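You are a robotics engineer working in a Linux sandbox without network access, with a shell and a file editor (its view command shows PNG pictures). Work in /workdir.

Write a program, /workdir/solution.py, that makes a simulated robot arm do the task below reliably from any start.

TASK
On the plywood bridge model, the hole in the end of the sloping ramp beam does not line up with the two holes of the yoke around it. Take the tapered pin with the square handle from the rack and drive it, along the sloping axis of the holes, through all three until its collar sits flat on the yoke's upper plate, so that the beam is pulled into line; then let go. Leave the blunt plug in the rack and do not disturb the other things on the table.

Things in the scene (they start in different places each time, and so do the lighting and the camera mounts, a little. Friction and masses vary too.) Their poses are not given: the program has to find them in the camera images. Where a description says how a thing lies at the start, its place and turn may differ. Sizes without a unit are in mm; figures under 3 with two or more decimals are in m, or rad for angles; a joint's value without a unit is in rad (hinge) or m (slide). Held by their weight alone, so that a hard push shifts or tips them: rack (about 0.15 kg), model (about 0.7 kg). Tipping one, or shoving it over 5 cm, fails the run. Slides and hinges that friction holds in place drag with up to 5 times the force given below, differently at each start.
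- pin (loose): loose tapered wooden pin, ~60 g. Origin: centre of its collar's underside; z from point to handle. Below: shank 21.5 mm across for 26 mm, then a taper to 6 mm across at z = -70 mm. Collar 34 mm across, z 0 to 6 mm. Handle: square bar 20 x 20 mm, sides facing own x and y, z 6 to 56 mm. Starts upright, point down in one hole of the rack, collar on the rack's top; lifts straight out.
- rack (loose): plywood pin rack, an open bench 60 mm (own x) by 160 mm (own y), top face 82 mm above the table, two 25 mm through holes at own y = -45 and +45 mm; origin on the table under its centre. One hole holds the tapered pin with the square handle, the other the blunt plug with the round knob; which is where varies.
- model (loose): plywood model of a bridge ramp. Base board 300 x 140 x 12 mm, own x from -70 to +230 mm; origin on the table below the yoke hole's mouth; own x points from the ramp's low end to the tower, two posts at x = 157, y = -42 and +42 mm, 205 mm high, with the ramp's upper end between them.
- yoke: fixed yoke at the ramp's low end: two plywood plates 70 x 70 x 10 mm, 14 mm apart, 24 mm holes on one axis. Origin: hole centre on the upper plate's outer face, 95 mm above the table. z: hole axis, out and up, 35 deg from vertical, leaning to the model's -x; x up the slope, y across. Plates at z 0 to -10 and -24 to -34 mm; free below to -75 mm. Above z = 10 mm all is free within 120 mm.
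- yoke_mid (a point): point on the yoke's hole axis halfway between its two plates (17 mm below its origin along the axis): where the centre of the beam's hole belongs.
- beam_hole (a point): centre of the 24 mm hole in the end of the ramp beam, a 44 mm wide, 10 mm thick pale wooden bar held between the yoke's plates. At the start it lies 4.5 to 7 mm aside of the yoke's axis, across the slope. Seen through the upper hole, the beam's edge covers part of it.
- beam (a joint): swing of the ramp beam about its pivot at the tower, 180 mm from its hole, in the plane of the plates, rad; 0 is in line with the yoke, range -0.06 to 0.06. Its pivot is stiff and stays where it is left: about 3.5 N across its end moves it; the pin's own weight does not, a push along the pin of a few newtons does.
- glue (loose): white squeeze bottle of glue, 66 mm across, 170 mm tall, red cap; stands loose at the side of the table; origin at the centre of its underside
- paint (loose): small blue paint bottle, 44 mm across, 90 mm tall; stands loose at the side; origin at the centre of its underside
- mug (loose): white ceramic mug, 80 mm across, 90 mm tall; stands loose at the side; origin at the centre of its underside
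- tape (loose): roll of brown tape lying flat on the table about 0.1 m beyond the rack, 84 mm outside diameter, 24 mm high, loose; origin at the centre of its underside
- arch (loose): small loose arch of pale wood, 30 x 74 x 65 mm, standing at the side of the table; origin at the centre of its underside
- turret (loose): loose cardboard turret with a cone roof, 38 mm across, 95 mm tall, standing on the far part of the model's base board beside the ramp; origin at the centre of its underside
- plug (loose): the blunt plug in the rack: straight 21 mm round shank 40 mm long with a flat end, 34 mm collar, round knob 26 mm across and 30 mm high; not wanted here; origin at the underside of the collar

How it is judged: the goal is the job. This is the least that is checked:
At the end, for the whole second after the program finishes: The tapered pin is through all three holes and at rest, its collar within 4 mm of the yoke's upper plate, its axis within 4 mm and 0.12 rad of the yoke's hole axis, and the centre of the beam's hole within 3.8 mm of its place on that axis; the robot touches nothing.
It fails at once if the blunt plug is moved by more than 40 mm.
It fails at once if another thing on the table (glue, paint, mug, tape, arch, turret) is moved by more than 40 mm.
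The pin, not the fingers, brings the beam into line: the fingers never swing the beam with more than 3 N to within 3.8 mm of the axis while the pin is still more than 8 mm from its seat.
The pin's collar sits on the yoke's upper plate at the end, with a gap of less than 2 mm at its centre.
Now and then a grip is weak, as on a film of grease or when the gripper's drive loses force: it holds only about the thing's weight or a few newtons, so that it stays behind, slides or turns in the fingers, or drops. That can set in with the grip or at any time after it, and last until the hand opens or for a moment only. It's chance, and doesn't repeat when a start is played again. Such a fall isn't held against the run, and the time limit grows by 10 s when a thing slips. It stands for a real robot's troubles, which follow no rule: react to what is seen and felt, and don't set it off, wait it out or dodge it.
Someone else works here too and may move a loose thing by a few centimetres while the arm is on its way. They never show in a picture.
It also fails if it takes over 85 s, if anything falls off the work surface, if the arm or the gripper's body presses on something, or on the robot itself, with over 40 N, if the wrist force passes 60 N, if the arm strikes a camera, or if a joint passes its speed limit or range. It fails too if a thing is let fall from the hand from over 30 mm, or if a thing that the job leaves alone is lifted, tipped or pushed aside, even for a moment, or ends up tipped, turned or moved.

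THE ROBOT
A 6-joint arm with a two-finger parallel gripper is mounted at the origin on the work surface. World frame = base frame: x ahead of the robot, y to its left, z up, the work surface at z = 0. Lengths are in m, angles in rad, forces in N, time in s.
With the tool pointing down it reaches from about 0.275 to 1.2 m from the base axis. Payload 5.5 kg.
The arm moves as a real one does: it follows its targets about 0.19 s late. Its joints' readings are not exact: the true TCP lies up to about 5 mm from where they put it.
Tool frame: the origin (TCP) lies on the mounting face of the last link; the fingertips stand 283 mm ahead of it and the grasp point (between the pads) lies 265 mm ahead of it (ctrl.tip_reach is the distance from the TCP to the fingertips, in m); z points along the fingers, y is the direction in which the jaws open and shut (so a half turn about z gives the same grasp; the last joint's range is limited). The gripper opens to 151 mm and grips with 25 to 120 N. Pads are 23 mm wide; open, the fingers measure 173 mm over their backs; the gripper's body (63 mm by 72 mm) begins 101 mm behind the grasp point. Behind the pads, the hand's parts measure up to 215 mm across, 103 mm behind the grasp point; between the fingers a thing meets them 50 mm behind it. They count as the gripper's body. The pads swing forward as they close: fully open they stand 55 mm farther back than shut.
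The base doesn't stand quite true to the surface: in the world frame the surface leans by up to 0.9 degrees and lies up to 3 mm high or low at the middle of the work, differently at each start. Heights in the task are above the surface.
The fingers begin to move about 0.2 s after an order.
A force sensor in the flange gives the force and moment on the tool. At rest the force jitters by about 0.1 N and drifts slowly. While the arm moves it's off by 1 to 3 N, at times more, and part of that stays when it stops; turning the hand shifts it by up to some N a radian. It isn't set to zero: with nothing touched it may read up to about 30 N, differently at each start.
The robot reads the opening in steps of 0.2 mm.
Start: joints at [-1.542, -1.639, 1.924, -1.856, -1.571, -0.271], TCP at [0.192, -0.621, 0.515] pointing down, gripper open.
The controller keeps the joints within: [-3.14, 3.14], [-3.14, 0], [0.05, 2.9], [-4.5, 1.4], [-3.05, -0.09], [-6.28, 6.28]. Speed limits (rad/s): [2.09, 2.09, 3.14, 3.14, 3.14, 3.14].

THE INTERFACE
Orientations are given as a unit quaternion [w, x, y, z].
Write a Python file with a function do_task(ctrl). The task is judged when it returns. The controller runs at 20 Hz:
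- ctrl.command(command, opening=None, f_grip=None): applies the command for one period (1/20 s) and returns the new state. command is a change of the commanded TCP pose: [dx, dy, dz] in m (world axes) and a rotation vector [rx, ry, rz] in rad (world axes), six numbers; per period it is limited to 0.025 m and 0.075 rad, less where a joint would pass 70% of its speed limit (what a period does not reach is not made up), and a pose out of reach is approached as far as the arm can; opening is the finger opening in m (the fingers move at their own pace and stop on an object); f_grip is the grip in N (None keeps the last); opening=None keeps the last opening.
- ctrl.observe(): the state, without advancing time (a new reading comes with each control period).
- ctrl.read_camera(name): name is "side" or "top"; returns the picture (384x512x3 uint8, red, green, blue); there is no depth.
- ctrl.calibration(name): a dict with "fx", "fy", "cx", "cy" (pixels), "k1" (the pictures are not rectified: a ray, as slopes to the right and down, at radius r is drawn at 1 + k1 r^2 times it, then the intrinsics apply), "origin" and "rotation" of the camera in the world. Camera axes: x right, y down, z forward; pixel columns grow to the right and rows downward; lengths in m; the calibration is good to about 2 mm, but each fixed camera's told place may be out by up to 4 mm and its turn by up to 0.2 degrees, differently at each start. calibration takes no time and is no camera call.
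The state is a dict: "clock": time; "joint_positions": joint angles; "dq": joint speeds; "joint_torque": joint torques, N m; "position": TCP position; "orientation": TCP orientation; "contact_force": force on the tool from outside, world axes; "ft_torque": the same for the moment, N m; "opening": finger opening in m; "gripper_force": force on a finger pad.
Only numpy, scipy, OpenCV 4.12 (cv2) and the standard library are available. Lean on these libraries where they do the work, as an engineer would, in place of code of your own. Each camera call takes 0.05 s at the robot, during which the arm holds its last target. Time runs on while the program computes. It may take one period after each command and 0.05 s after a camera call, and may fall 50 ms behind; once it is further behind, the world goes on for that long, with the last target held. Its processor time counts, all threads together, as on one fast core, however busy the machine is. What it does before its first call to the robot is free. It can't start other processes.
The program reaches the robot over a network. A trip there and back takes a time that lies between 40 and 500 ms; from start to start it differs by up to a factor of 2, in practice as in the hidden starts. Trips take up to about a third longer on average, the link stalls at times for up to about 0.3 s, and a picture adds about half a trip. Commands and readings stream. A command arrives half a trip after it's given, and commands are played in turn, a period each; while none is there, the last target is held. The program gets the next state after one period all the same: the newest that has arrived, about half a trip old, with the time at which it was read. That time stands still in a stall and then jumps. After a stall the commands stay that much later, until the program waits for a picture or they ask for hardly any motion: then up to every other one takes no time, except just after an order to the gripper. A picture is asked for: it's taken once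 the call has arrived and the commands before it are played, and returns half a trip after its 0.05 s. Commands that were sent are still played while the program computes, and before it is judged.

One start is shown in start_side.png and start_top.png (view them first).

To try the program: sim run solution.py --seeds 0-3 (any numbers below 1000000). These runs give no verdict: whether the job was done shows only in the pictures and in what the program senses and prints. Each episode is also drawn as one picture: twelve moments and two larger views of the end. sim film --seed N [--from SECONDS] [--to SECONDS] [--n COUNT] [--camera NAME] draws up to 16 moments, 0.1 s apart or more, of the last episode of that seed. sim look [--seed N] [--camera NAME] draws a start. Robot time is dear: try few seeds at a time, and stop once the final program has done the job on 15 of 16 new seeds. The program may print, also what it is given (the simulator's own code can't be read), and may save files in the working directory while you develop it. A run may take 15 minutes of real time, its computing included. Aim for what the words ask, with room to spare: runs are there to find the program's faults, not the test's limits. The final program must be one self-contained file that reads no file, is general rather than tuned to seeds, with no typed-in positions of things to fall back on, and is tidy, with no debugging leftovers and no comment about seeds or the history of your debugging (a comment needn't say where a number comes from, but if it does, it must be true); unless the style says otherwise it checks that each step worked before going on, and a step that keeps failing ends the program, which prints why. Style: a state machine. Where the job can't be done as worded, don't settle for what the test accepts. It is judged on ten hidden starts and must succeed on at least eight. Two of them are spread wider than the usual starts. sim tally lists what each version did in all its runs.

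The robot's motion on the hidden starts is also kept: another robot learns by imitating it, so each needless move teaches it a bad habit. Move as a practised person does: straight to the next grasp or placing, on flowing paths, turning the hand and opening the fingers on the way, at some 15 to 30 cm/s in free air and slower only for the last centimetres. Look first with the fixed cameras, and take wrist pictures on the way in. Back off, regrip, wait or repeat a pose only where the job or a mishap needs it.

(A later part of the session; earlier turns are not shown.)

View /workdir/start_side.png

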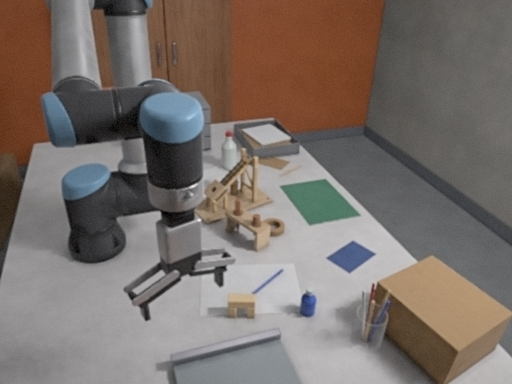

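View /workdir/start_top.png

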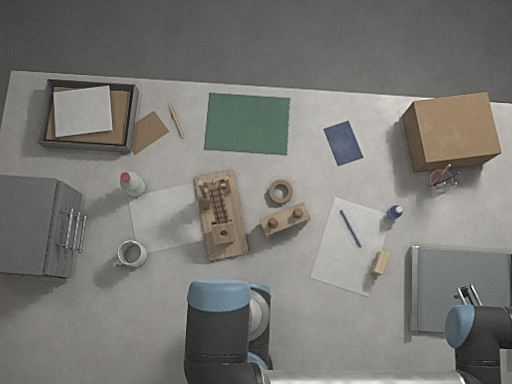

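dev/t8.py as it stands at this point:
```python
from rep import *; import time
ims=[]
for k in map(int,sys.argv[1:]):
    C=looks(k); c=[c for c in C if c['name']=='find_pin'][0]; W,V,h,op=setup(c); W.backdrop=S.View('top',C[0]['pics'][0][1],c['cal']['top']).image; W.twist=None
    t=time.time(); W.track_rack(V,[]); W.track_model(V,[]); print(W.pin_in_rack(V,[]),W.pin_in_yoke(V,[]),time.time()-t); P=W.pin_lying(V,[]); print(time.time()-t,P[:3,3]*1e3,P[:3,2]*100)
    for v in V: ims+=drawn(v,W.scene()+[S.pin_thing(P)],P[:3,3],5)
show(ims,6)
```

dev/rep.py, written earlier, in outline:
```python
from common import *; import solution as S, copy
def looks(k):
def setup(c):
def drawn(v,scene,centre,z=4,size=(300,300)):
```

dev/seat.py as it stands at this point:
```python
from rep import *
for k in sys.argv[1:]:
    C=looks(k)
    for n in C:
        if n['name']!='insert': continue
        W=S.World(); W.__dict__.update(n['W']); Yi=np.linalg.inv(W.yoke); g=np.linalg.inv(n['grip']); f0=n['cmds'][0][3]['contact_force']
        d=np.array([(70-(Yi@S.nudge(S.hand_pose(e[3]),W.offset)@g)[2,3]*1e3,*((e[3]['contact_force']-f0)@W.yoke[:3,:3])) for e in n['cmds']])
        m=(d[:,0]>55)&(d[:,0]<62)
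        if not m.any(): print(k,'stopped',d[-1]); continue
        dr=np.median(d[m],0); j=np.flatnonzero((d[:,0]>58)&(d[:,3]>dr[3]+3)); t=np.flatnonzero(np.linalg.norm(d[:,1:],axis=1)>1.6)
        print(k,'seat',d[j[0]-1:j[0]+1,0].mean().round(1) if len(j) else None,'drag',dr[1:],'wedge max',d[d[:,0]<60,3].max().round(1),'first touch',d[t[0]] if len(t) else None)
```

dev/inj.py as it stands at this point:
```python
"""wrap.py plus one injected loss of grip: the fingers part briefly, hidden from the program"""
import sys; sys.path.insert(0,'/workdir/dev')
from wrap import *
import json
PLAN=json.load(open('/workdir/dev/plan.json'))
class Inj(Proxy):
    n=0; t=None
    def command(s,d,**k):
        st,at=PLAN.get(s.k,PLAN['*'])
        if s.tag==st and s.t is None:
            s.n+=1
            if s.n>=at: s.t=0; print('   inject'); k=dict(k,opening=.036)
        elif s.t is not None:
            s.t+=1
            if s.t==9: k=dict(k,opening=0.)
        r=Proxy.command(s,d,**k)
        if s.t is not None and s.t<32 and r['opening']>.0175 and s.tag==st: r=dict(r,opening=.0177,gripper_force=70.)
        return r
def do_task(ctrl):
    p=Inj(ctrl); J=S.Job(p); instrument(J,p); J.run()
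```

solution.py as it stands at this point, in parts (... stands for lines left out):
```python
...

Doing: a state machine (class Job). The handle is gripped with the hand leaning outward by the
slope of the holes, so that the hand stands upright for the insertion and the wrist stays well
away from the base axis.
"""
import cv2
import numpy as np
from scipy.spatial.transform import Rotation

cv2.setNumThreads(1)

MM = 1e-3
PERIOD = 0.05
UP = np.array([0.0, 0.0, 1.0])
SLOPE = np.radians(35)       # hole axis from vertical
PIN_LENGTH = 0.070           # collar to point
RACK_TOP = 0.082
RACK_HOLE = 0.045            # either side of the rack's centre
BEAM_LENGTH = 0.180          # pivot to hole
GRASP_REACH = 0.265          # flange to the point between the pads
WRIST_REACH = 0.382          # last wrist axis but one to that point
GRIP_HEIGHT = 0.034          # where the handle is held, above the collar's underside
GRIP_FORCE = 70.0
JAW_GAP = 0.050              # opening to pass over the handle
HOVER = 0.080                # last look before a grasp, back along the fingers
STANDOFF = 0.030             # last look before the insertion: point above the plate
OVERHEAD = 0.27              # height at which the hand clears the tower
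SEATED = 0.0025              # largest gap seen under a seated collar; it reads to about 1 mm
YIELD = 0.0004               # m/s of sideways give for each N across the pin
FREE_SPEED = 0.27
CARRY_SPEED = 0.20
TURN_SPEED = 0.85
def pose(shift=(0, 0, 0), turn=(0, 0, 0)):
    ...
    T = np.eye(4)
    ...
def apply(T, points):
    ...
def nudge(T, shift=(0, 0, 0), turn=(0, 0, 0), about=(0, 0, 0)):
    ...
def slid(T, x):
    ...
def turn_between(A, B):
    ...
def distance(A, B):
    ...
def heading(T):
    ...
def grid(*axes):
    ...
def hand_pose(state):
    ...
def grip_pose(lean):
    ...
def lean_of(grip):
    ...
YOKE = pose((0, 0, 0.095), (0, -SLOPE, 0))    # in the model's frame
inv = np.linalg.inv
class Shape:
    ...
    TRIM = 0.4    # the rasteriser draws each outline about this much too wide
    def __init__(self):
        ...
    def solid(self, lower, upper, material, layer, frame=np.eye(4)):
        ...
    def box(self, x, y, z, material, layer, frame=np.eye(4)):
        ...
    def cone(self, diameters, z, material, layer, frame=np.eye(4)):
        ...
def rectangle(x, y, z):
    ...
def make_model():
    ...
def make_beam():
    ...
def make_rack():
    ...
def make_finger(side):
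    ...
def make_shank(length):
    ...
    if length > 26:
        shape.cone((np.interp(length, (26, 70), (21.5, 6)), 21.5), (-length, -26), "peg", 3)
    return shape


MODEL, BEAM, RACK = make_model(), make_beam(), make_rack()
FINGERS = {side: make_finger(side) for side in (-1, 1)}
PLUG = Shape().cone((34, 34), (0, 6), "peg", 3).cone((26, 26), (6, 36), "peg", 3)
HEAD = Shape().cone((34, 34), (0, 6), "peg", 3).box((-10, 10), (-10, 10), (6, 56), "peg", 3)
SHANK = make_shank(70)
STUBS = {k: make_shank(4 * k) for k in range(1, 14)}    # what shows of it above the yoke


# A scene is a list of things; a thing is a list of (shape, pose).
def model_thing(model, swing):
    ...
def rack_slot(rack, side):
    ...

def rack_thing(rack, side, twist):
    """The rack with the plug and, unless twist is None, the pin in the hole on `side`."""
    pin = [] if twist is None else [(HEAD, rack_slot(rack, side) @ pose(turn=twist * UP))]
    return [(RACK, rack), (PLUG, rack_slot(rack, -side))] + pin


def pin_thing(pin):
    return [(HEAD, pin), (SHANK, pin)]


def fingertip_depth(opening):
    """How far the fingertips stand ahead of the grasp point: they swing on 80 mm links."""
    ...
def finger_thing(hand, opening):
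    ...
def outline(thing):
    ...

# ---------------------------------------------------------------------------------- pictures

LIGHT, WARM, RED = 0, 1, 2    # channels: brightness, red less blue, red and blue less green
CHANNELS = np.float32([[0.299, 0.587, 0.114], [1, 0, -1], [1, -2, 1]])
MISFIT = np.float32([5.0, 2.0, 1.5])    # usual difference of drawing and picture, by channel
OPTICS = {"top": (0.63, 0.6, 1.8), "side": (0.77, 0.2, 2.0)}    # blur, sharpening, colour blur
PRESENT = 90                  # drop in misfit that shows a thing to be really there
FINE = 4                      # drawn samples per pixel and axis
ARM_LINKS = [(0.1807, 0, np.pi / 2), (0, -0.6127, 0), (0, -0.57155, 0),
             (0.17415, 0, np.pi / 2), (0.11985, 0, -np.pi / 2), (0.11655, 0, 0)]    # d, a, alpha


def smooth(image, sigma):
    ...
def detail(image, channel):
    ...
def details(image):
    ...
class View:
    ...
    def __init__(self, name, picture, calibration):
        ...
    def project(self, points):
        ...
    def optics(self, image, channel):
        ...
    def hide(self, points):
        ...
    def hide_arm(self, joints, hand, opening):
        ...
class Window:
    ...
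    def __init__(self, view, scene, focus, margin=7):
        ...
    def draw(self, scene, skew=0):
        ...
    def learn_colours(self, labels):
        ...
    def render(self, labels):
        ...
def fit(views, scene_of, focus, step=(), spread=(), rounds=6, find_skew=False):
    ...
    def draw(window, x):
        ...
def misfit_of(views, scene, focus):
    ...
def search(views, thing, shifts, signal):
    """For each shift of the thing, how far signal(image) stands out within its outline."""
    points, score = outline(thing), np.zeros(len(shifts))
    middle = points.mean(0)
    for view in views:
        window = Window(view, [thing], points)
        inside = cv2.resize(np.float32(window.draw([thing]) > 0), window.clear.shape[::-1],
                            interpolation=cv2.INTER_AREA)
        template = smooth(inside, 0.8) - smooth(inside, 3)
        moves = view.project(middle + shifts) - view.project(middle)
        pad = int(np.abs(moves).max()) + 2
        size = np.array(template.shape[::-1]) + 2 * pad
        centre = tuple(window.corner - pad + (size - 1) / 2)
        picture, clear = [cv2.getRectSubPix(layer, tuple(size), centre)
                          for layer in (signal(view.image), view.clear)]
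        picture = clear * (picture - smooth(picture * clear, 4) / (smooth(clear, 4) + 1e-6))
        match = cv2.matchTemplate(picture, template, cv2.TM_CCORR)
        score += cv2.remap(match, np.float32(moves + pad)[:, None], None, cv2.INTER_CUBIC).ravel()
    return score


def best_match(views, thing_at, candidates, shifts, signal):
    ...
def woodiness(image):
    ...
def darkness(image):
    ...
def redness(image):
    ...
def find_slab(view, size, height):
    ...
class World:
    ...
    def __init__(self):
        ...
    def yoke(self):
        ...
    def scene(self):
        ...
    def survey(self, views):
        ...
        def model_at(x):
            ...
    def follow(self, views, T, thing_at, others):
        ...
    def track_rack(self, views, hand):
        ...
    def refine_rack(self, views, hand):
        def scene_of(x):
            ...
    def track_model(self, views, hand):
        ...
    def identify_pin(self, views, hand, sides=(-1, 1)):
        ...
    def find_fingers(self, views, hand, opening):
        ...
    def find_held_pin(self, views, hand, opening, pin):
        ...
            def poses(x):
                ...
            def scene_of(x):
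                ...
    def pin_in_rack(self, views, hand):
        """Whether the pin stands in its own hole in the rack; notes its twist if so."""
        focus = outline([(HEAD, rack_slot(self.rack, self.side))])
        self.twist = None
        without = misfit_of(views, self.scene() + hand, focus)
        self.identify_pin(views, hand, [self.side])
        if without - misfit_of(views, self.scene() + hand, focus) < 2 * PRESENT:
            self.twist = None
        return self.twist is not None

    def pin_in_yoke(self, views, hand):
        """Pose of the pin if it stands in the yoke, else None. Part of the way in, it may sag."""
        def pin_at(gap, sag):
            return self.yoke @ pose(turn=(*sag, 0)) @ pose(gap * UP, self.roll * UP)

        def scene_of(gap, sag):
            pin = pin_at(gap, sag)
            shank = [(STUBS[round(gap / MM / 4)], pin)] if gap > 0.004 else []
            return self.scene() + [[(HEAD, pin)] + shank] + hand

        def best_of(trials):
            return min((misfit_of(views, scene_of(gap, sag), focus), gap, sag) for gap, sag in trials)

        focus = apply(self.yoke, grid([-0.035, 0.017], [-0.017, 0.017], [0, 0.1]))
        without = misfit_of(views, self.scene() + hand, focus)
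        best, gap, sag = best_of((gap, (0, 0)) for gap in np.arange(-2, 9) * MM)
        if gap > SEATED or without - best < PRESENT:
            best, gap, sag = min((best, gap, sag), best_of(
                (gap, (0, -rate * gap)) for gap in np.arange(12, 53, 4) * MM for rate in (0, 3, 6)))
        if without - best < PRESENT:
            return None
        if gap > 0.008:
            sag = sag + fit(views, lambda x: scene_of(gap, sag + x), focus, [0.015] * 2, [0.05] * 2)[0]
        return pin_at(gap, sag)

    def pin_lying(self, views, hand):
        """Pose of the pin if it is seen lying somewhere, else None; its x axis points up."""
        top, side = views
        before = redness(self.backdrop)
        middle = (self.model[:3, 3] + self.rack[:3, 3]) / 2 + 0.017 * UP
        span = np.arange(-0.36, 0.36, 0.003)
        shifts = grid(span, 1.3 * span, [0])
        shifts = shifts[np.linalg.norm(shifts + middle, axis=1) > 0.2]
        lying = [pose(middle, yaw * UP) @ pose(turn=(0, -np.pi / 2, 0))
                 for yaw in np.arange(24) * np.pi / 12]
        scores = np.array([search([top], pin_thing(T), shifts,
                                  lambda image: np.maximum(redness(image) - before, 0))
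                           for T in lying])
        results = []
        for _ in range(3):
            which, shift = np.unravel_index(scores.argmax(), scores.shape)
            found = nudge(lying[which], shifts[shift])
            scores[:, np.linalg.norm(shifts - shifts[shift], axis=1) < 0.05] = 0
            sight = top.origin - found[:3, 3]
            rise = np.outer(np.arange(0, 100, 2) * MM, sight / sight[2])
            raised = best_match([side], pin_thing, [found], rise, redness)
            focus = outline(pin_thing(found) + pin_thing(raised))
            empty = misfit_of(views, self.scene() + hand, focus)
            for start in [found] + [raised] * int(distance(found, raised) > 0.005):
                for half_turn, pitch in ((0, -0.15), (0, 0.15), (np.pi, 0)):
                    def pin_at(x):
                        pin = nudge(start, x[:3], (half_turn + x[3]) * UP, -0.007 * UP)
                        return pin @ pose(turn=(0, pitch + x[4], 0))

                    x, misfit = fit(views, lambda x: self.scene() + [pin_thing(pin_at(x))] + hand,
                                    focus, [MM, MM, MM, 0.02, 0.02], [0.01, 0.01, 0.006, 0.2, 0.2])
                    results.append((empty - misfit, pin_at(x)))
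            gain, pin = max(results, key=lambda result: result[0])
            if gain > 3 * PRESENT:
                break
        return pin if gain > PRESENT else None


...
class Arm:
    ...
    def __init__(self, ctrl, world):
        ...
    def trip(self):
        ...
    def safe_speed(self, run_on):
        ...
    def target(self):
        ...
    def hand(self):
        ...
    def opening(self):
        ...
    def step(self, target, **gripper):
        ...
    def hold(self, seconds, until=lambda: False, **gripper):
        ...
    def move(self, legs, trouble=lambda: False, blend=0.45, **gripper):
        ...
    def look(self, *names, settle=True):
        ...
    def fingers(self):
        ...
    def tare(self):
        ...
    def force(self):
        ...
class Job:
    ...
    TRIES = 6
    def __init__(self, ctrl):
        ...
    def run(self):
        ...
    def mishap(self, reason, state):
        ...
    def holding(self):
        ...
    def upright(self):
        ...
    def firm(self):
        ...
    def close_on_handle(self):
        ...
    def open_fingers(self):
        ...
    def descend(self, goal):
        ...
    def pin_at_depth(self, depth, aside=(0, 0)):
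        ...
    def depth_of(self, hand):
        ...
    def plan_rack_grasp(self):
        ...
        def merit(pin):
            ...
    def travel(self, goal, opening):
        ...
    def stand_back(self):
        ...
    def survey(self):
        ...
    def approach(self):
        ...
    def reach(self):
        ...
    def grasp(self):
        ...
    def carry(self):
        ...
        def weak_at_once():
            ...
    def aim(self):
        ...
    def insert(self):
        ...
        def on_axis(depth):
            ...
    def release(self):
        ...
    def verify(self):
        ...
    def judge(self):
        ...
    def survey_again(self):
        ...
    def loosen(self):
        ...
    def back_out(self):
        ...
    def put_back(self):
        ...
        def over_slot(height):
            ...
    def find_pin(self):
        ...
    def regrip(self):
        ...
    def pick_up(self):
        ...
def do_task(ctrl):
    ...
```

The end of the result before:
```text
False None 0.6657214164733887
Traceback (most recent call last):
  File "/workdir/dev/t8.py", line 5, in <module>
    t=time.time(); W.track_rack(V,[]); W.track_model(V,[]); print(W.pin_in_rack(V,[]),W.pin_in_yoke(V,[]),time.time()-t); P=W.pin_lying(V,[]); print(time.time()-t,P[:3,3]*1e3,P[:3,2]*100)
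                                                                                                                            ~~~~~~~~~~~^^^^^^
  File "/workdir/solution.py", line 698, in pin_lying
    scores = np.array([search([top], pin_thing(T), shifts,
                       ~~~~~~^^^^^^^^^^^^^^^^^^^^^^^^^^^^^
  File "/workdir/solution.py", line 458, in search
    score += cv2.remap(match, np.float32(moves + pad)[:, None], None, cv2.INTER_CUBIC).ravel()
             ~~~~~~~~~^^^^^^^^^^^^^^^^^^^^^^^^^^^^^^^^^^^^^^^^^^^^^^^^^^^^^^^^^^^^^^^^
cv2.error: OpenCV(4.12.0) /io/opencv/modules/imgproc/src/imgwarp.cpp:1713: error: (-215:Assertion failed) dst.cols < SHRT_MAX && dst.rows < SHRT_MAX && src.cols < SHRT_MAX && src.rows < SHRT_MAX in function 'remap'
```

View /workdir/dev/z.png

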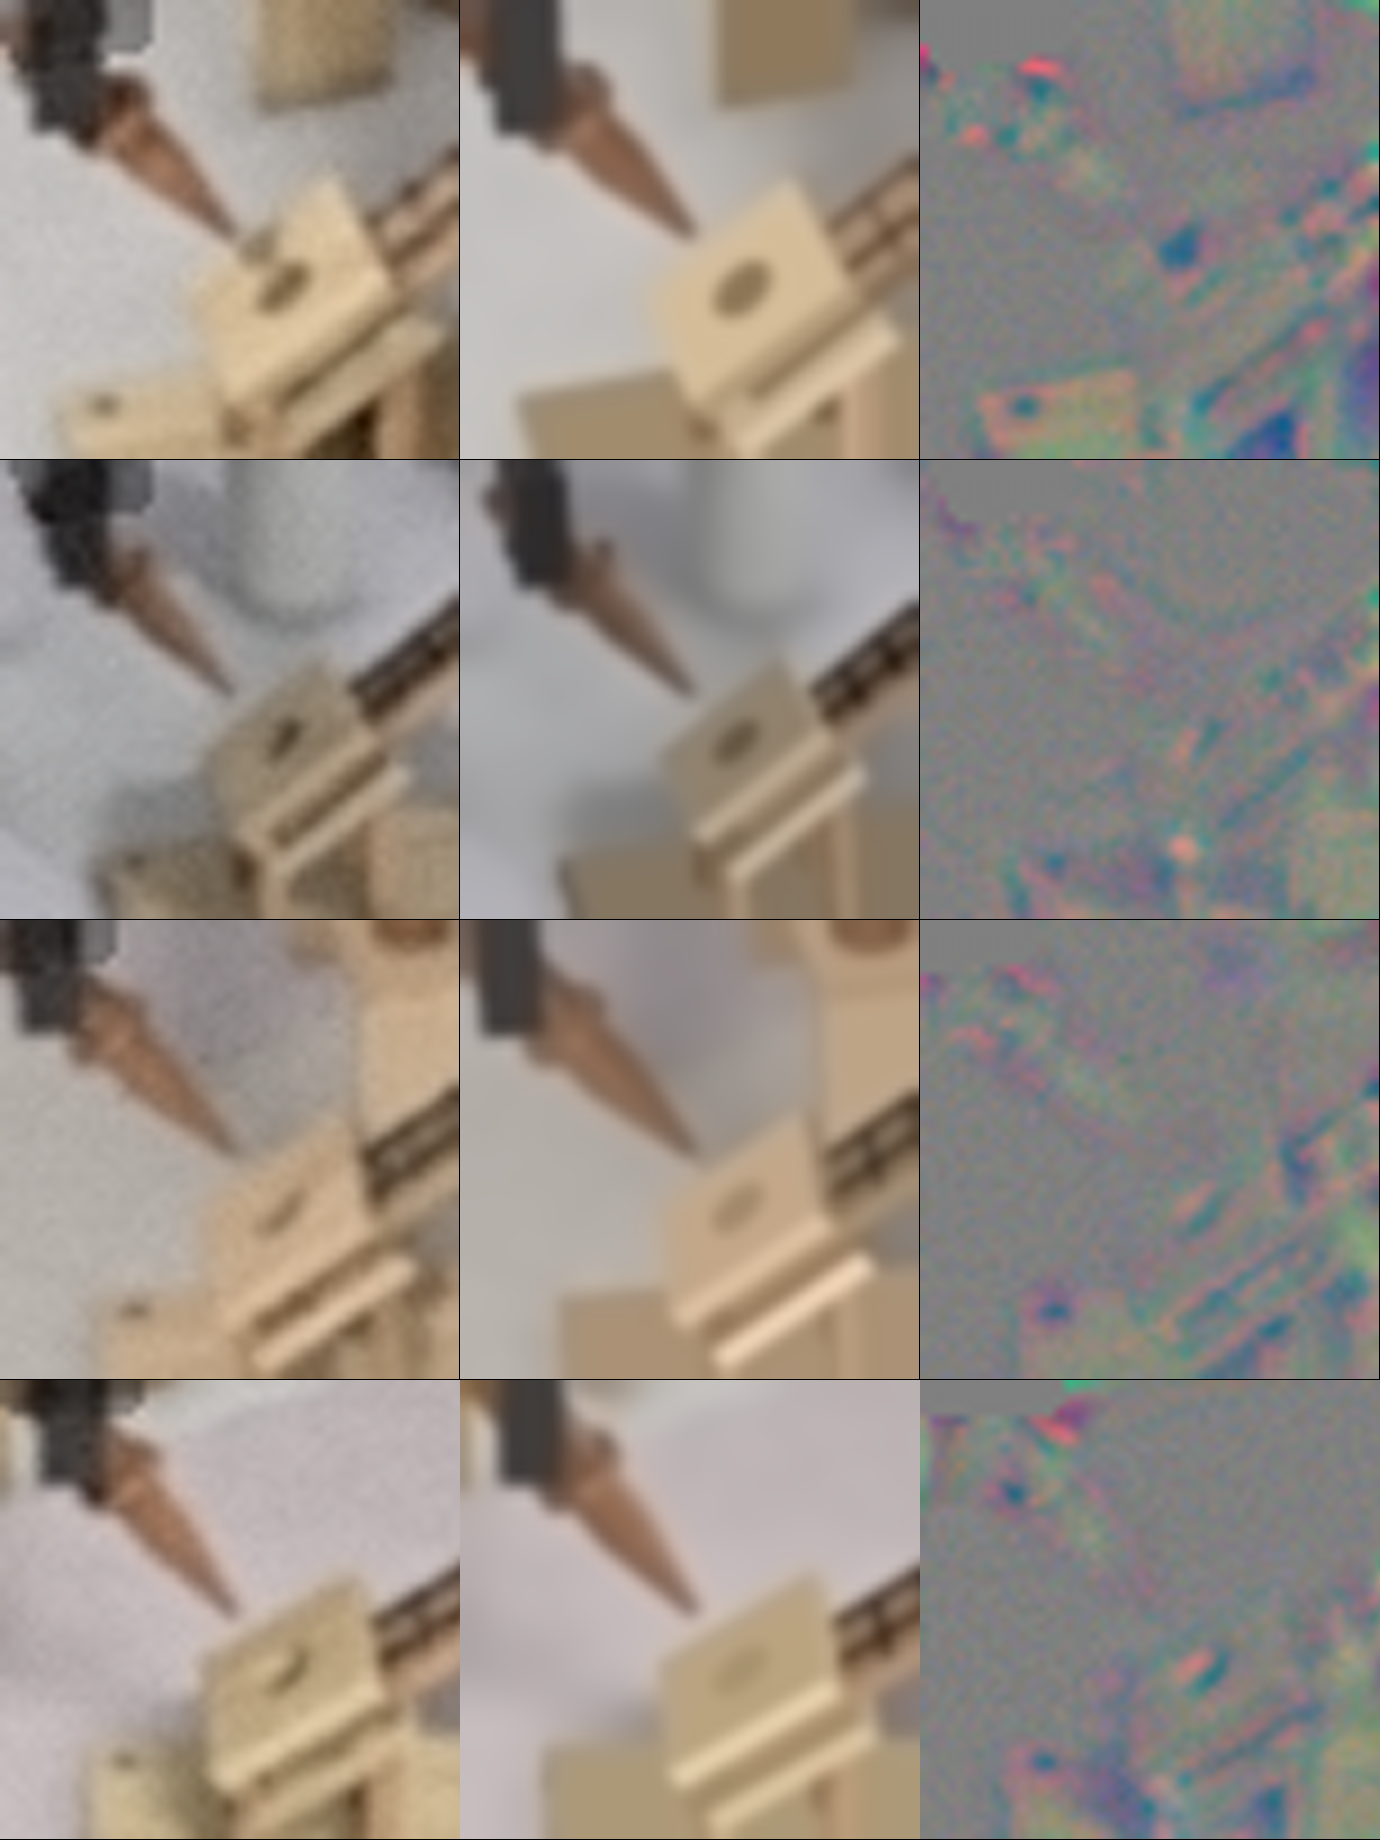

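```bash
cd /workdir; python3 - <<'E'
s=open('solution.py').read()
s=s.replace("score += cv2.remap(match, np.float32(moves + pad)[:, None], None, cv2.INTER_CUBIC).ravel()","score += map_coordinates(match, (moves + pad).T[::-1], order=1)")
s=s.replace("from scipy.spatial","from scipy.ndimage import map_coordinates\nfrom scipy.spatial")
open('solution.py','w').write(s)
E
wc -l solution.py; grep -n "^class \|^def \|^    def " solution.py | awk -F'[:(]' '{print $2}' | sort | uniq -c | sort -rn | head -5; cd dev; OMP_NUM_THREADS=1 python3 t8.py 1959049 1787562
```

View /workdir/dev/z.png

```text
1186 solution.py
      6     def __init__
      2     def survey
      2     def draw
      1 def woodiness
      1 def turn_between
False None 1.0687437057495117
1.9953842163085938 [ 366.3 -113.3   20.1] [-97.7 -20.1  -6.3]
True None 0.8112459182739258
1.2091069221496582 [348.4 164.3  18.6] [-98.3  14.  -12.3]
```

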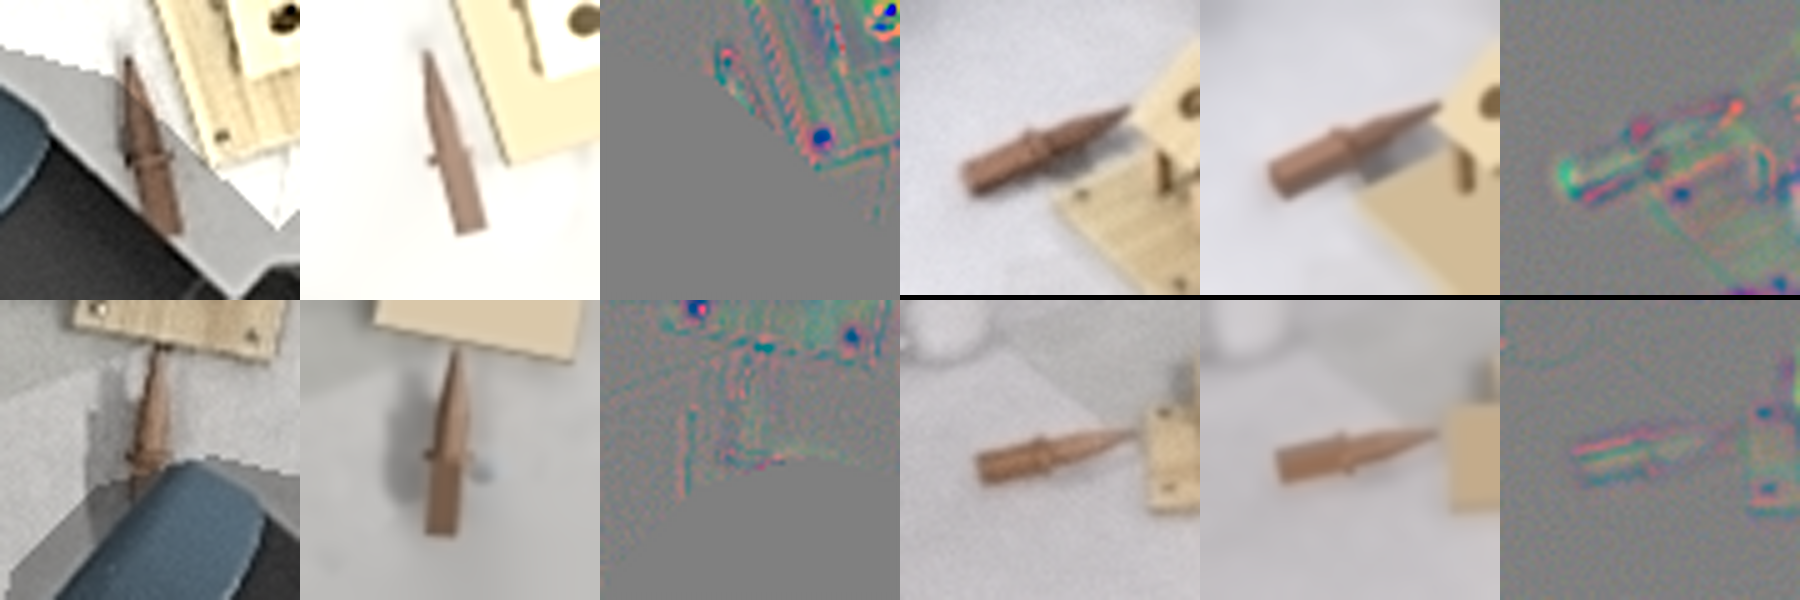

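```bash
cd /workdir; python3 - <<'E'
s=open('solution.py').read()
a=s.index("    pin = [] if twist is None"); b=s.index("def pin_thing")
s=s[:a]+'''    slot = rack_slot(rack, side)
    pin = (EMPTY_HOLE, slot) if twist is None else (HEAD, slot @ pose(turn=twist * UP))
    return [(RACK, rack), (PLUG, rack_slot(rack, -side)), pin]


'''+s[b:]
s=s.replace('PLUG = Shape()','EMPTY_HOLE = Shape().cone((25, 25), (0, 0), "gap", 3)\nPLUG = Shape()')
open('solution.py','w').write(s)
E
cd dev; cat > t9.py <<'E'
from rep import *; import glob
def marg(W,V,f):
    focus=S.outline([(S.HEAD,S.rack_slot(W.rack,W.side))]); W.twist=None; a=S.misfit_of(V,W.scene()+f,focus); W.identify_pin(V,f,[W.side]); b=S.misfit_of(V,W.scene()+f,focus)
    red=[]
    for v in V:
        r=[]
        for P in (S.apply(S.rack_slot(W.rack,W.side),S.grid([0],[0],[.02,.03,.04,.05])),S.apply(S.rack_slot(W.rack,-W.side),S.grid([0],[0],[.015,.025,.03]))):
            u=v.project(P).round().astype(int); r.append(v.image[u[:,1],u[:,0],2].mean()-np.median(v.image[::8,::8,2]))
        red.append(np.round(r))
    return round(a-b),red
for f in sorted(glob.glob('../data/r_*')):
    k=f[10:-4]; C=looks(k); out=[]
    for c,n in zip(C,C[1:]+[C[-1]]):
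        if c['name'] in('approach','find_pin','verify') and c['pics'] and len(out)<2:
            W,V,h,op=setup(dict(c,W=n['W'] if c['name']=='approach' else c['W'])); out.append((c['name'],marg(W,V,[S.finger_thing(h,op)])))
    print(k,str(out).replace('array','').replace('dtype=float32',''))
E
OMP_NUM_THREADS=1 python3 t9.py
```

```text
1587081 [('approach', (530, [([9., 9.], ), ([ 9., 10.], )])), ('verify', (-276, [([-0.,  3.], )]))]
1702299 [('approach', (662, [([12., 12.], ), ([8., 8.], )]))]
1703850 [('approach', (1079, [([13., 13.], ), ([6., 8.], )])), ('verify', (-494, [([-3.,  7.], )]))]
1706226 [('approach', (553, [([11., 11.], ), ([4., 5.], )])), ('approach', (489, [([ 9., 12.], ), ([4., 5.], )]))]
1742839 [('approach', (931, [([12., 11.], ), ([8., 8.], )])), ('verify', (-469, [([-2.,  8.], )]))]
1759397 [('approach', (867, [([16., 16.], ), ([12., 12.], )])), ('verify', (-1, [([4., 6.], )]))]
1787562 [('approach', (1197, [([9., 9.], ), ([6., 4.], )])), ('find_pin', (-249, [([-4.,  8.], ), ([-12.,   4.], )]))]
1831872 [('approach', (780, [([8., 8.], ), ([7., 4.], )])), ('verify', (-262, [([-3.,  6.], )]))]
1892055 [('approach', (1171, [([15., 16.], ), ([9., 9.], )]))]
1892702 [('approach', (651, [([13., 15.], ), ([10., 11.], )])), ('approach', (631, [([10., 15.], ), ([ 9., 11.], )]))]
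1901648 [('approach', (1204, [([ 8., -1.], ), ([1., 3.], )])), ('verify', (-185, [([-15.,   3.], )]))]
1902020 [('approach', (750, [([6., 7.], ), ([8., 6.], )])), ('approach', (690, [([7., 7.], ), ([8., 7.], )]))]
1919134 [('approach', (518, [([8., 9.], ), ([5., 6.], )])), ('verify', (-59, [([-0., -1.], )]))]
1959049 [('approach', (774, [([16., 15.], ), ([8., 8.], )])), ('find_pin', (-837, [([-8., 16.], ), ([-3.,  8.], )]))]
1998297 [('approach', (750, [([10., 13.], ), ([5., 4.], )])), ('verify', (-86, [([-4., -0.], )]))]
2060341 [('approach', (802, [([4., 6.], ), ([2., 0.], )]))]
2139966 [('approach', (933, [([10., 12.], ), ([6., 5.], )])), ('verify', (-287, [([-8.,  6.], )]))]
2226194 [('approach', (420, [([10., 10.], ), ([8., 9.], )])), ('verify', (-170, [([0., 9.], )]))]
2297039 [('approach', (654, [([6., 9.], ), ([4., 4.], )])), ('verify', (-138, [([-4.,  3.], )]))]
```

```bash
cd /workdir; python3 - <<'E'
s=open('solution.py').read()
s=s.replace("        without = misfit_of(views, self.scene() + hand, focus)\n        best, gap, sag","        enough = misfit_of(views, self.scene() + hand, focus) - PRESENT * len(views)\n        best, gap, sag")
s=s.replace("if gap > SEATED or without - best < PRESENT:","if gap > SEATED or best > enough:").replace("        if without - best < PRESENT:","        if best > enough:")
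s=s.replace("focus) < 2 * PRESENT:","focus) < PRESENT * len(views):").replace("is really there","is really there")
s=s.replace("# drop in misfit that shows a thing to be really there","# drop in misfit, per view, that shows a thing to be there")
s=s.replace("if gain > 3 * PRESENT:","if gain > 4 * PRESENT:")
open('solution.py','w').write(s)
s=open('dev/inj.py').read()
s=s.replace("opening=.036","opening=.024").replace("st,at=PLAN","st,at,dur=PLAN").replace("s.t==9","s.t==dur").replace("""        if s.t is not None and s.t<32 and r['opening']>.0175 and s.tag==st: r=dict(r,opening=.0177,gripper_force=70.)\n""","")
open('dev/inj.py','w').write(s)
E
echo '{"1959049":["carry",34,10],"1787562":["carry",48,10],"*":["insert",42,8]}' > dev/plan.json
sim run dev/inj.py --seeds 1-3 | tee dev/last.log
```

```text
seed 1: ran (57.51 s, 3.6 s of it while the program computed)
  peaks (forces smoothed over 0.04 s; joint_speed as a share of its limit): {'wrist_N': 19.06, 'joint_speed': 0.7}
  printed:
    id 1959049
      0.0 survey yoke [ 440.9 -200.5   95. ] sw 0.032 rack [558.   65.   -0.2] side 1 tw -21 off [0. 0. 0.] trip 0.28
      0.9 approach yoke [ 441.8 -200.3   94.8] sw 0.032 rack [557.3  65.3   0.9] side 1 tw -20 off [-5.9  8.2 -0.4] trip 0.28
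      6.8 reach 
      8.2 grasp open 18.4 gf 67
       inject
    11.8 s: the pin slipped out
      9.0 carry open 3.1 gf 0
     11.8 find_pin 
     16.0 pick_up 
     23.8 grasp open 19.3 gf 71
    24.7 s: the grip is weak
     24.5 carry open 18.4 gf 33
     24.7 loosen 
     25.5 grasp open 16.8 gf 56
    27.1 s: the pin slipped out
     26.3 carry open 14.6 gf 76
     27.1 find_pin 
     32.0 pick_up 
     41.3 grasp open 19.5 gf 71
     42.0 carry open 19.5 gf 71
     46.6 aim yoke [ 441.8 -200.5   95. ] sw 0.032 rack [557.6  65.4   0.5] side 1 tw None off [-5.4  9.8 -2. ] trip 0.28 grip [10.2 -0.  31.4] 79.9
     47.5 insert open 19.5 gf 72
     54.0 release 
     55.4 verify yoke [ 442.1 -199.8   95.9] sw 0.032 rack [557.6  65.4   0.5] side 1 tw None off [-5.4  9.8 -2. ] trip 0.28
    The pin is seated.
     55.9 judge 
seed 2: ran (38.13 s, 1.82 s of it while the program computed)
  peaks (forces smoothed over 0.04 s; joint_speed as a share of its limit): {'wrist_N': 25.4, 'joint_speed': 0.37}
  printed:
    id 1787562
      0.0 survey yoke [489.5 129.2  95. ] sw 0.032 rack [ 525.7 -107.4    0.8] side 1 tw -2 off [0. 0. 0.] trip 0.24
      0.7 approach yoke [489.5 129.1  95.9] sw 0.032 rack [ 525.7 -107.5    0.8] side 1 tw -5 off [ 6.4  0.5 -0.1] trip 0.24
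      5.9 reach 
      7.4 grasp open 17.7 gf 69
       inject
      8.1 carry open 22.6 gf 0
    11.7 s: the pin slipped out
     10.9 aim yoke [489.5 129.1  95.9] sw 0.032 rack [ 525.7 -107.5    0.8] side 1 tw None off [ 6.4  0.5 -0.1] trip 0.24 grip [ 0.  0. 34.] 35.0
     11.7 find_pin 
     15.2 pick_up 
     22.3 grasp open 15.5 gf 72
     22.9 carry open 15.5 gf 71
     27.5 aim yoke [489.  128.5  96.5] sw 0.032 rack [ 525.8 -107.2    0.5] side 1 tw None off [ 6.2 -1.7  0.5] trip 0.24 grip [13.2  0.  34.3] 81.3
     28.2 insert open 15.5 gf 72
     34.8 release 
     36.2 verify yoke [488.7 128.5  97.2] sw 0.032 rack [ 525.8 -107.2    0.5] side 1 tw None off [ 6.2 -1.7  0.5] trip 0.24
    The pin is seated.
     36.6 judge 
seed 3: ran (43.2 s, 1.89 s of it while the program computed)
  peaks (forces smoothed over 0.04 s; joint_speed as a share of its limit): {'wrist_N': 46.16, 'joint_speed': 0.67}
  printed:
    id 1702299
      0.0 survey yoke [ 433.1 -166.8   95. ] sw 0.032 rack [559.3  71.1   0.1] side -1 tw -4 off [0. 0. 0.] trip 0.43
      1.2 approach yoke [ 432.7 -167.1   94.7] sw 0.032 rack [559.1  71.5  -0.2] side -1 tw -1 off [ 0.2 -3.9  1.7] trip 0.46
      7.6 reach 
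      9.1 grasp open 18.1 gf 59
     10.0 carry open 17.7 gf 69
     13.0 aim yoke [ 432.6 -167.2   94.6] sw 0.032 rack [559.1  71.5  -0.2] side -1 tw None off [ 0.4 -3.2  2. ] trip 0.46 grip [-1.2  0.  31.5] 35.3
       inject
    17.6 s: the pin slipped out
     14.2 insert open 8.3 gf 0
     17.6 find_pin 
    23.6 s: the collar stands 46 mm off the plate
     23.6 judge 
     23.6 regrip 
     29.2 insert open 16.4 gf 74
     39.2 release 
     40.8 verify yoke [ 433.6 -166.9   94.9] sw 0.032 rack [558.7  71.   -0.9] side -1 tw None off [ 0.4 -3.2  2. ] trip 0.45
    The pin is seated.
     41.5 judge 
seed 1 drawn, picture: /workdir/pics/film_41_1.png
seed 2 drawn, picture: /workdir/pics/film_41_2.png
seed 3 drawn, picture: /workdir/pics/film_41_3.png
3 run
```

View /workdir/pics/film_41_1.png

```bash
cd /workdir/dev; python3 -c "
from rep import *
ims=[]
for k in (1959049,1787562,1702299):
    C=looks(k)
    for c,n in zip(C,C[1:]):
        if c['name']=='find_pin':
            W,V,h,op=setup(dict(c,W=n['W'])); P=n['pin']; print(P[:3,3]*1e3,P[:3,2]*100)
            for v in V: ims+=drawn(v,W.scene()+[S.pin_thing(P)],P[:3,3],5)
        if c['name']=='pick_up':
            q=np.array([e[3]['dq'] for e in c['cmds']]); f0=c['cmds'][-35][3]['contact_force']; print('pick',abs(q).max(0),c['cmds'][-1][3]['joint_positions'],n['grip'][:3,3]*1e3,np.degrees(S.lean_of(n['grip'])),[(e[3]['contact_force']-f0).round(0) for e in c['cmds'][-1:]+n['cmds'][-6::2]], len(c['cmds']))
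show(ims,6)
forces(1702299,8)
"; python3 seat.py 1959049 1787562
```

View /workdir/dev/z.png

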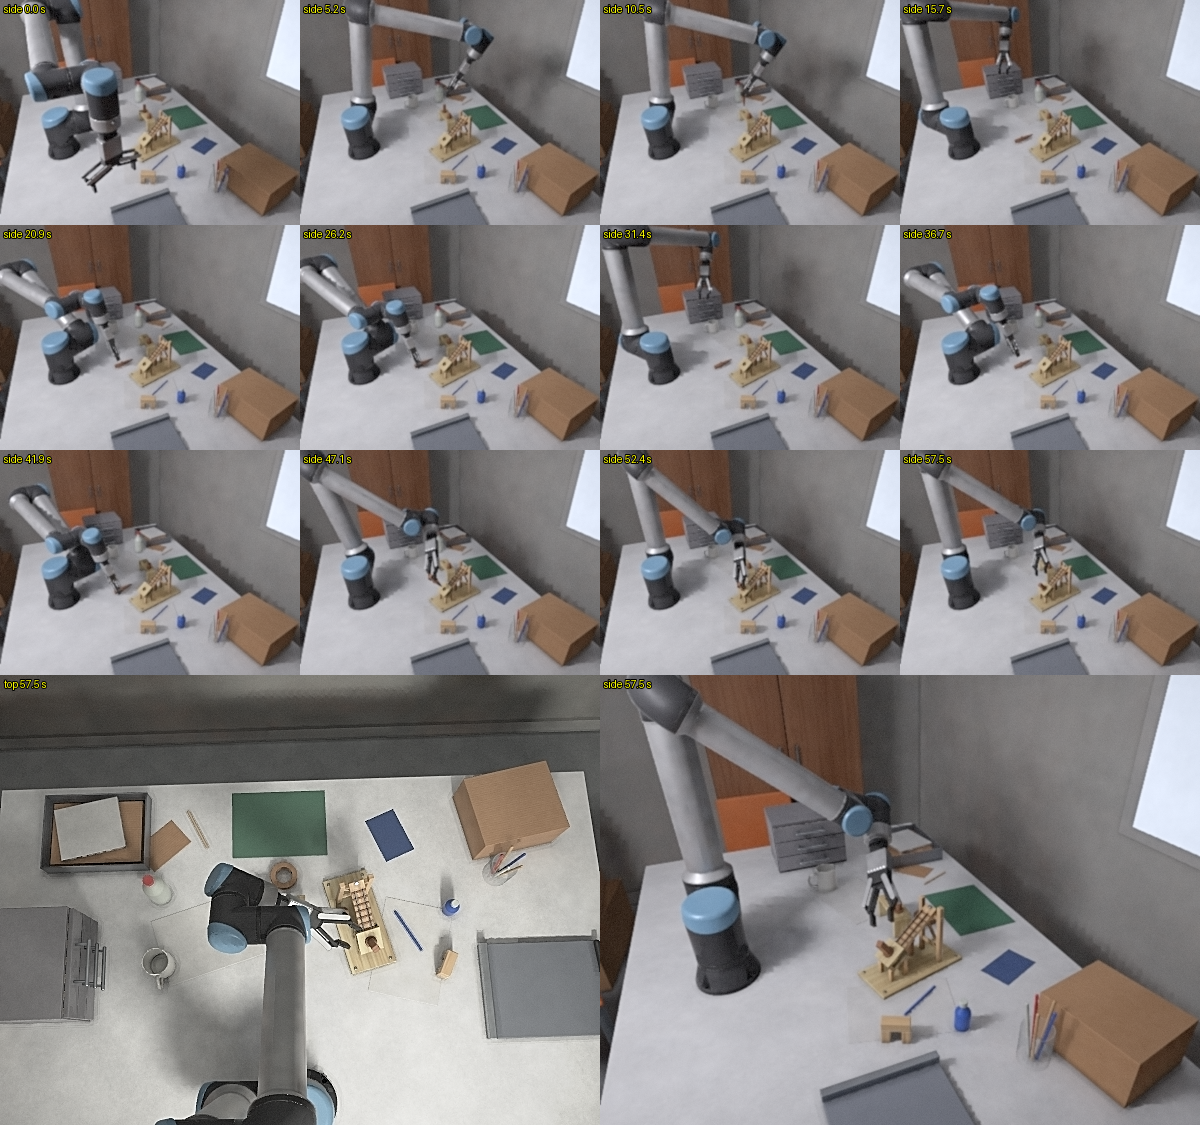

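```text
[351.6 -44.4  17.7] [-98.7 -12.2 -10.4]
pick [1.5 0.6 0.5 0.4 0.4 1. ] [-1.  -2.4  2.8 -2.  -1.4 -1.1] [10.8  0.  35.9] 84.52199689778668 [array([-1.,  0.,  0.]), array([-1., -0.,  0.]), array([-1., -0.,  0.]), array([-3.,  1.,  9.])] 124
[346.6 -47.3  17.9] [-96.9 -23.4  -8.6]
pick [1.5 0.7 0.6 0.4 0.5 1.1] [-1.2 -2.5  2.8 -1.9 -1.3 -1.4] [10.1 -0.  36.1] 80.60756476214412 [array([-0.,  0.,  1.]), array([-0.,  0.,  0.]), array([-0.,  0.,  1.]), array([-0.,  0.,  1.])] 149
[282.8 162.2  18. ] [-97.3  18.  -14.1]
pick [0.5 0.8 0.5 0.4 0.1 0.4] [ 0.1 -2.5  2.8 -2.1 -1.7  0.3] [12.1  0.  35.3] 80.92252289308206 [array([0., 0., 0.]), array([-0., -0.,  0.]), array([-0., -1.,  0.]), array([-0., -2.,  0.])] 120
[ 394.1 -168.6  123.2] [-80.4  -3.1  59.4]
insert 15.20 cmd -3.2 got -27.6 [1.6 0.5] [ 0.2 -0.2  0.3] 17.7
insert 15.62 cmd 0.2 got -7.3 [-0. -2.] [ 0.3  0.3 -0.5] 17.7
insert 16.01 cmd 3.6 got -1.6 [-0.1 -2.3] [ 0.2 -0.2 -0.5] 17.7
insert 16.42 cmd 7.0 got 1.9 [-0.1 -2.3] [-0.4 -0.2  0.3] 17.7
insert 16.82 cmd 10.4 got 5.3 [-0.1 -2.3] [-0.6 -0.3 -0.2] 17.7
insert 17.19 cmd 13.5 got 8.5 [-0.1 -2.3] [0.8 0.2 0.3] 24.0
insert 17.59 cmd 14.9 got 11.8 [ 0.  -2.3] [ 0.5  0.3 -0. ] 8.3
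insert 29.27 cmd 24.5 got 24.4 [-15.1   0.5] [0. 0. 0.] 16.4
insert 29.65 cmd 26.1 got 24.4 [-15.1   0.5] [ 0.   0.1 -0.1] 16.4
insert 30.07 cmd 27.7 got 24.9 [-14.7   0.3] [-0.6  1.6  6.3] 16.4
insert 30.49 cmd 29.2 got 26.6 [-12.1   0.1] [1.  1.4 4.3] 16.4
insert 30.89 cmd 30.5 got 28.1 [-8.  -0.2] [3.6 3.2 6.4] 16.4
insert 31.28 cmd 31.7 got 29.5 [-3.6 -0.4] [3.7 5.5 8.6] 16.4
insert 31.69 cmd 33.1 got 30.9 [ 0.2 -0.4] [3.4 4.  6.8] 16.4
insert 32.05 cmd 34.5 got 32.1 [ 1.9 -0. ] [1.3 1.2 4.4] 16.4
insert 32.49 cmd 36.0 got 33.6 [2.6 0.4] [-0.9 -2.9  3. ] 16.4
insert 32.88 cmd 37.4 got 35.0 [2.8 0.7] [-1.3 -3.1  3.1] 16.4
insert 33.26 cmd 38.9 got 36.3 [2.9 0.8] [-0.8 -2.9  3.4] 16.4
insert 33.69 cmd 40.3 got 37.9 [2.9 0.8] [-1.1 -2.3  3.1] 16.4
insert 34.07 cmd 41.7 got 39.2 [2.9 0.8] [-0.8 -3.1  3.2] 16.4
insert 34.49 cmd 43.2 got 40.7 [2.9 0.8] [-0.9 -3.3  3. ] 16.4
insert 34.88 cmd 44.6 got 42.1 [2.9 0.9] [-0.5 -3.   3. ] 16.4
insert 35.29 cmd 46.0 got 43.6 [3.  0.9] [-0.4 -2.8  2.2] 16.4
insert 35.69 cmd 47.5 got 45.1 [3.  0.9] [ 0.3 -2.7  2.3] 16.4
insert 36.08 cmd 48.9 got 46.5 [3.  0.9] [ 0.3 -2.4  2.2] 16.4
insert 36.47 cmd 50.3 got 47.9 [3.1 0.8] [-0.1 -2.4  2.7] 16.4
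insert 36.86 cmd 51.8 got 49.3 [3.2 0.8] [ 0.2 -2.1  2.6] 16.4
insert 37.29 cmd 53.2 got 50.8 [3.3 0.8] [ 0.6 -2.2  2.5] 16.4
insert 37.68 cmd 54.7 got 52.2 [3.3 0.8] [ 0.3 -2.4  2.1] 16.4
insert 38.08 cmd 56.1 got 53.7 [3.4 0.8] [-0.3 -2.6  2.3] 16.4
insert 38.49 cmd 57.5 got 55.1 [3.4 0.8] [-0.  -2.7  2.4] 16.4
insert 38.87 cmd 59.0 got 56.5 [3.4 0.7] [ 0.  -2.6  2.3] 16.4
release 39.23 cmd 59.0 got 57.2 [4.  0.2] [ 5.1  3.3 27.2] 16.4
release 39.63 cmd 59.0 got 58.1 [ 4.9 -0.6] [10.5  4.9 43.6] 16.4
release 40.03 cmd 59.0 got 59.0 [3.  1.1] [-1.1 -0.5  0.3] 42.8
release 40.44 cmd 34.3 got 59.0 [3.  1.1] [-1.3 -0.3 -0.3] 50.0
1959049 seat 66.5 drag [ 0.4 -1.1  2.8] wedge max 4.7 first touch [27.3  0.8 -1.4  1.2]
1787562 seat 68.3 drag [ 1.6 -1.6  2.2] wedge max 3.4 first touch [30.3  0.9 -2.   0.6]
```

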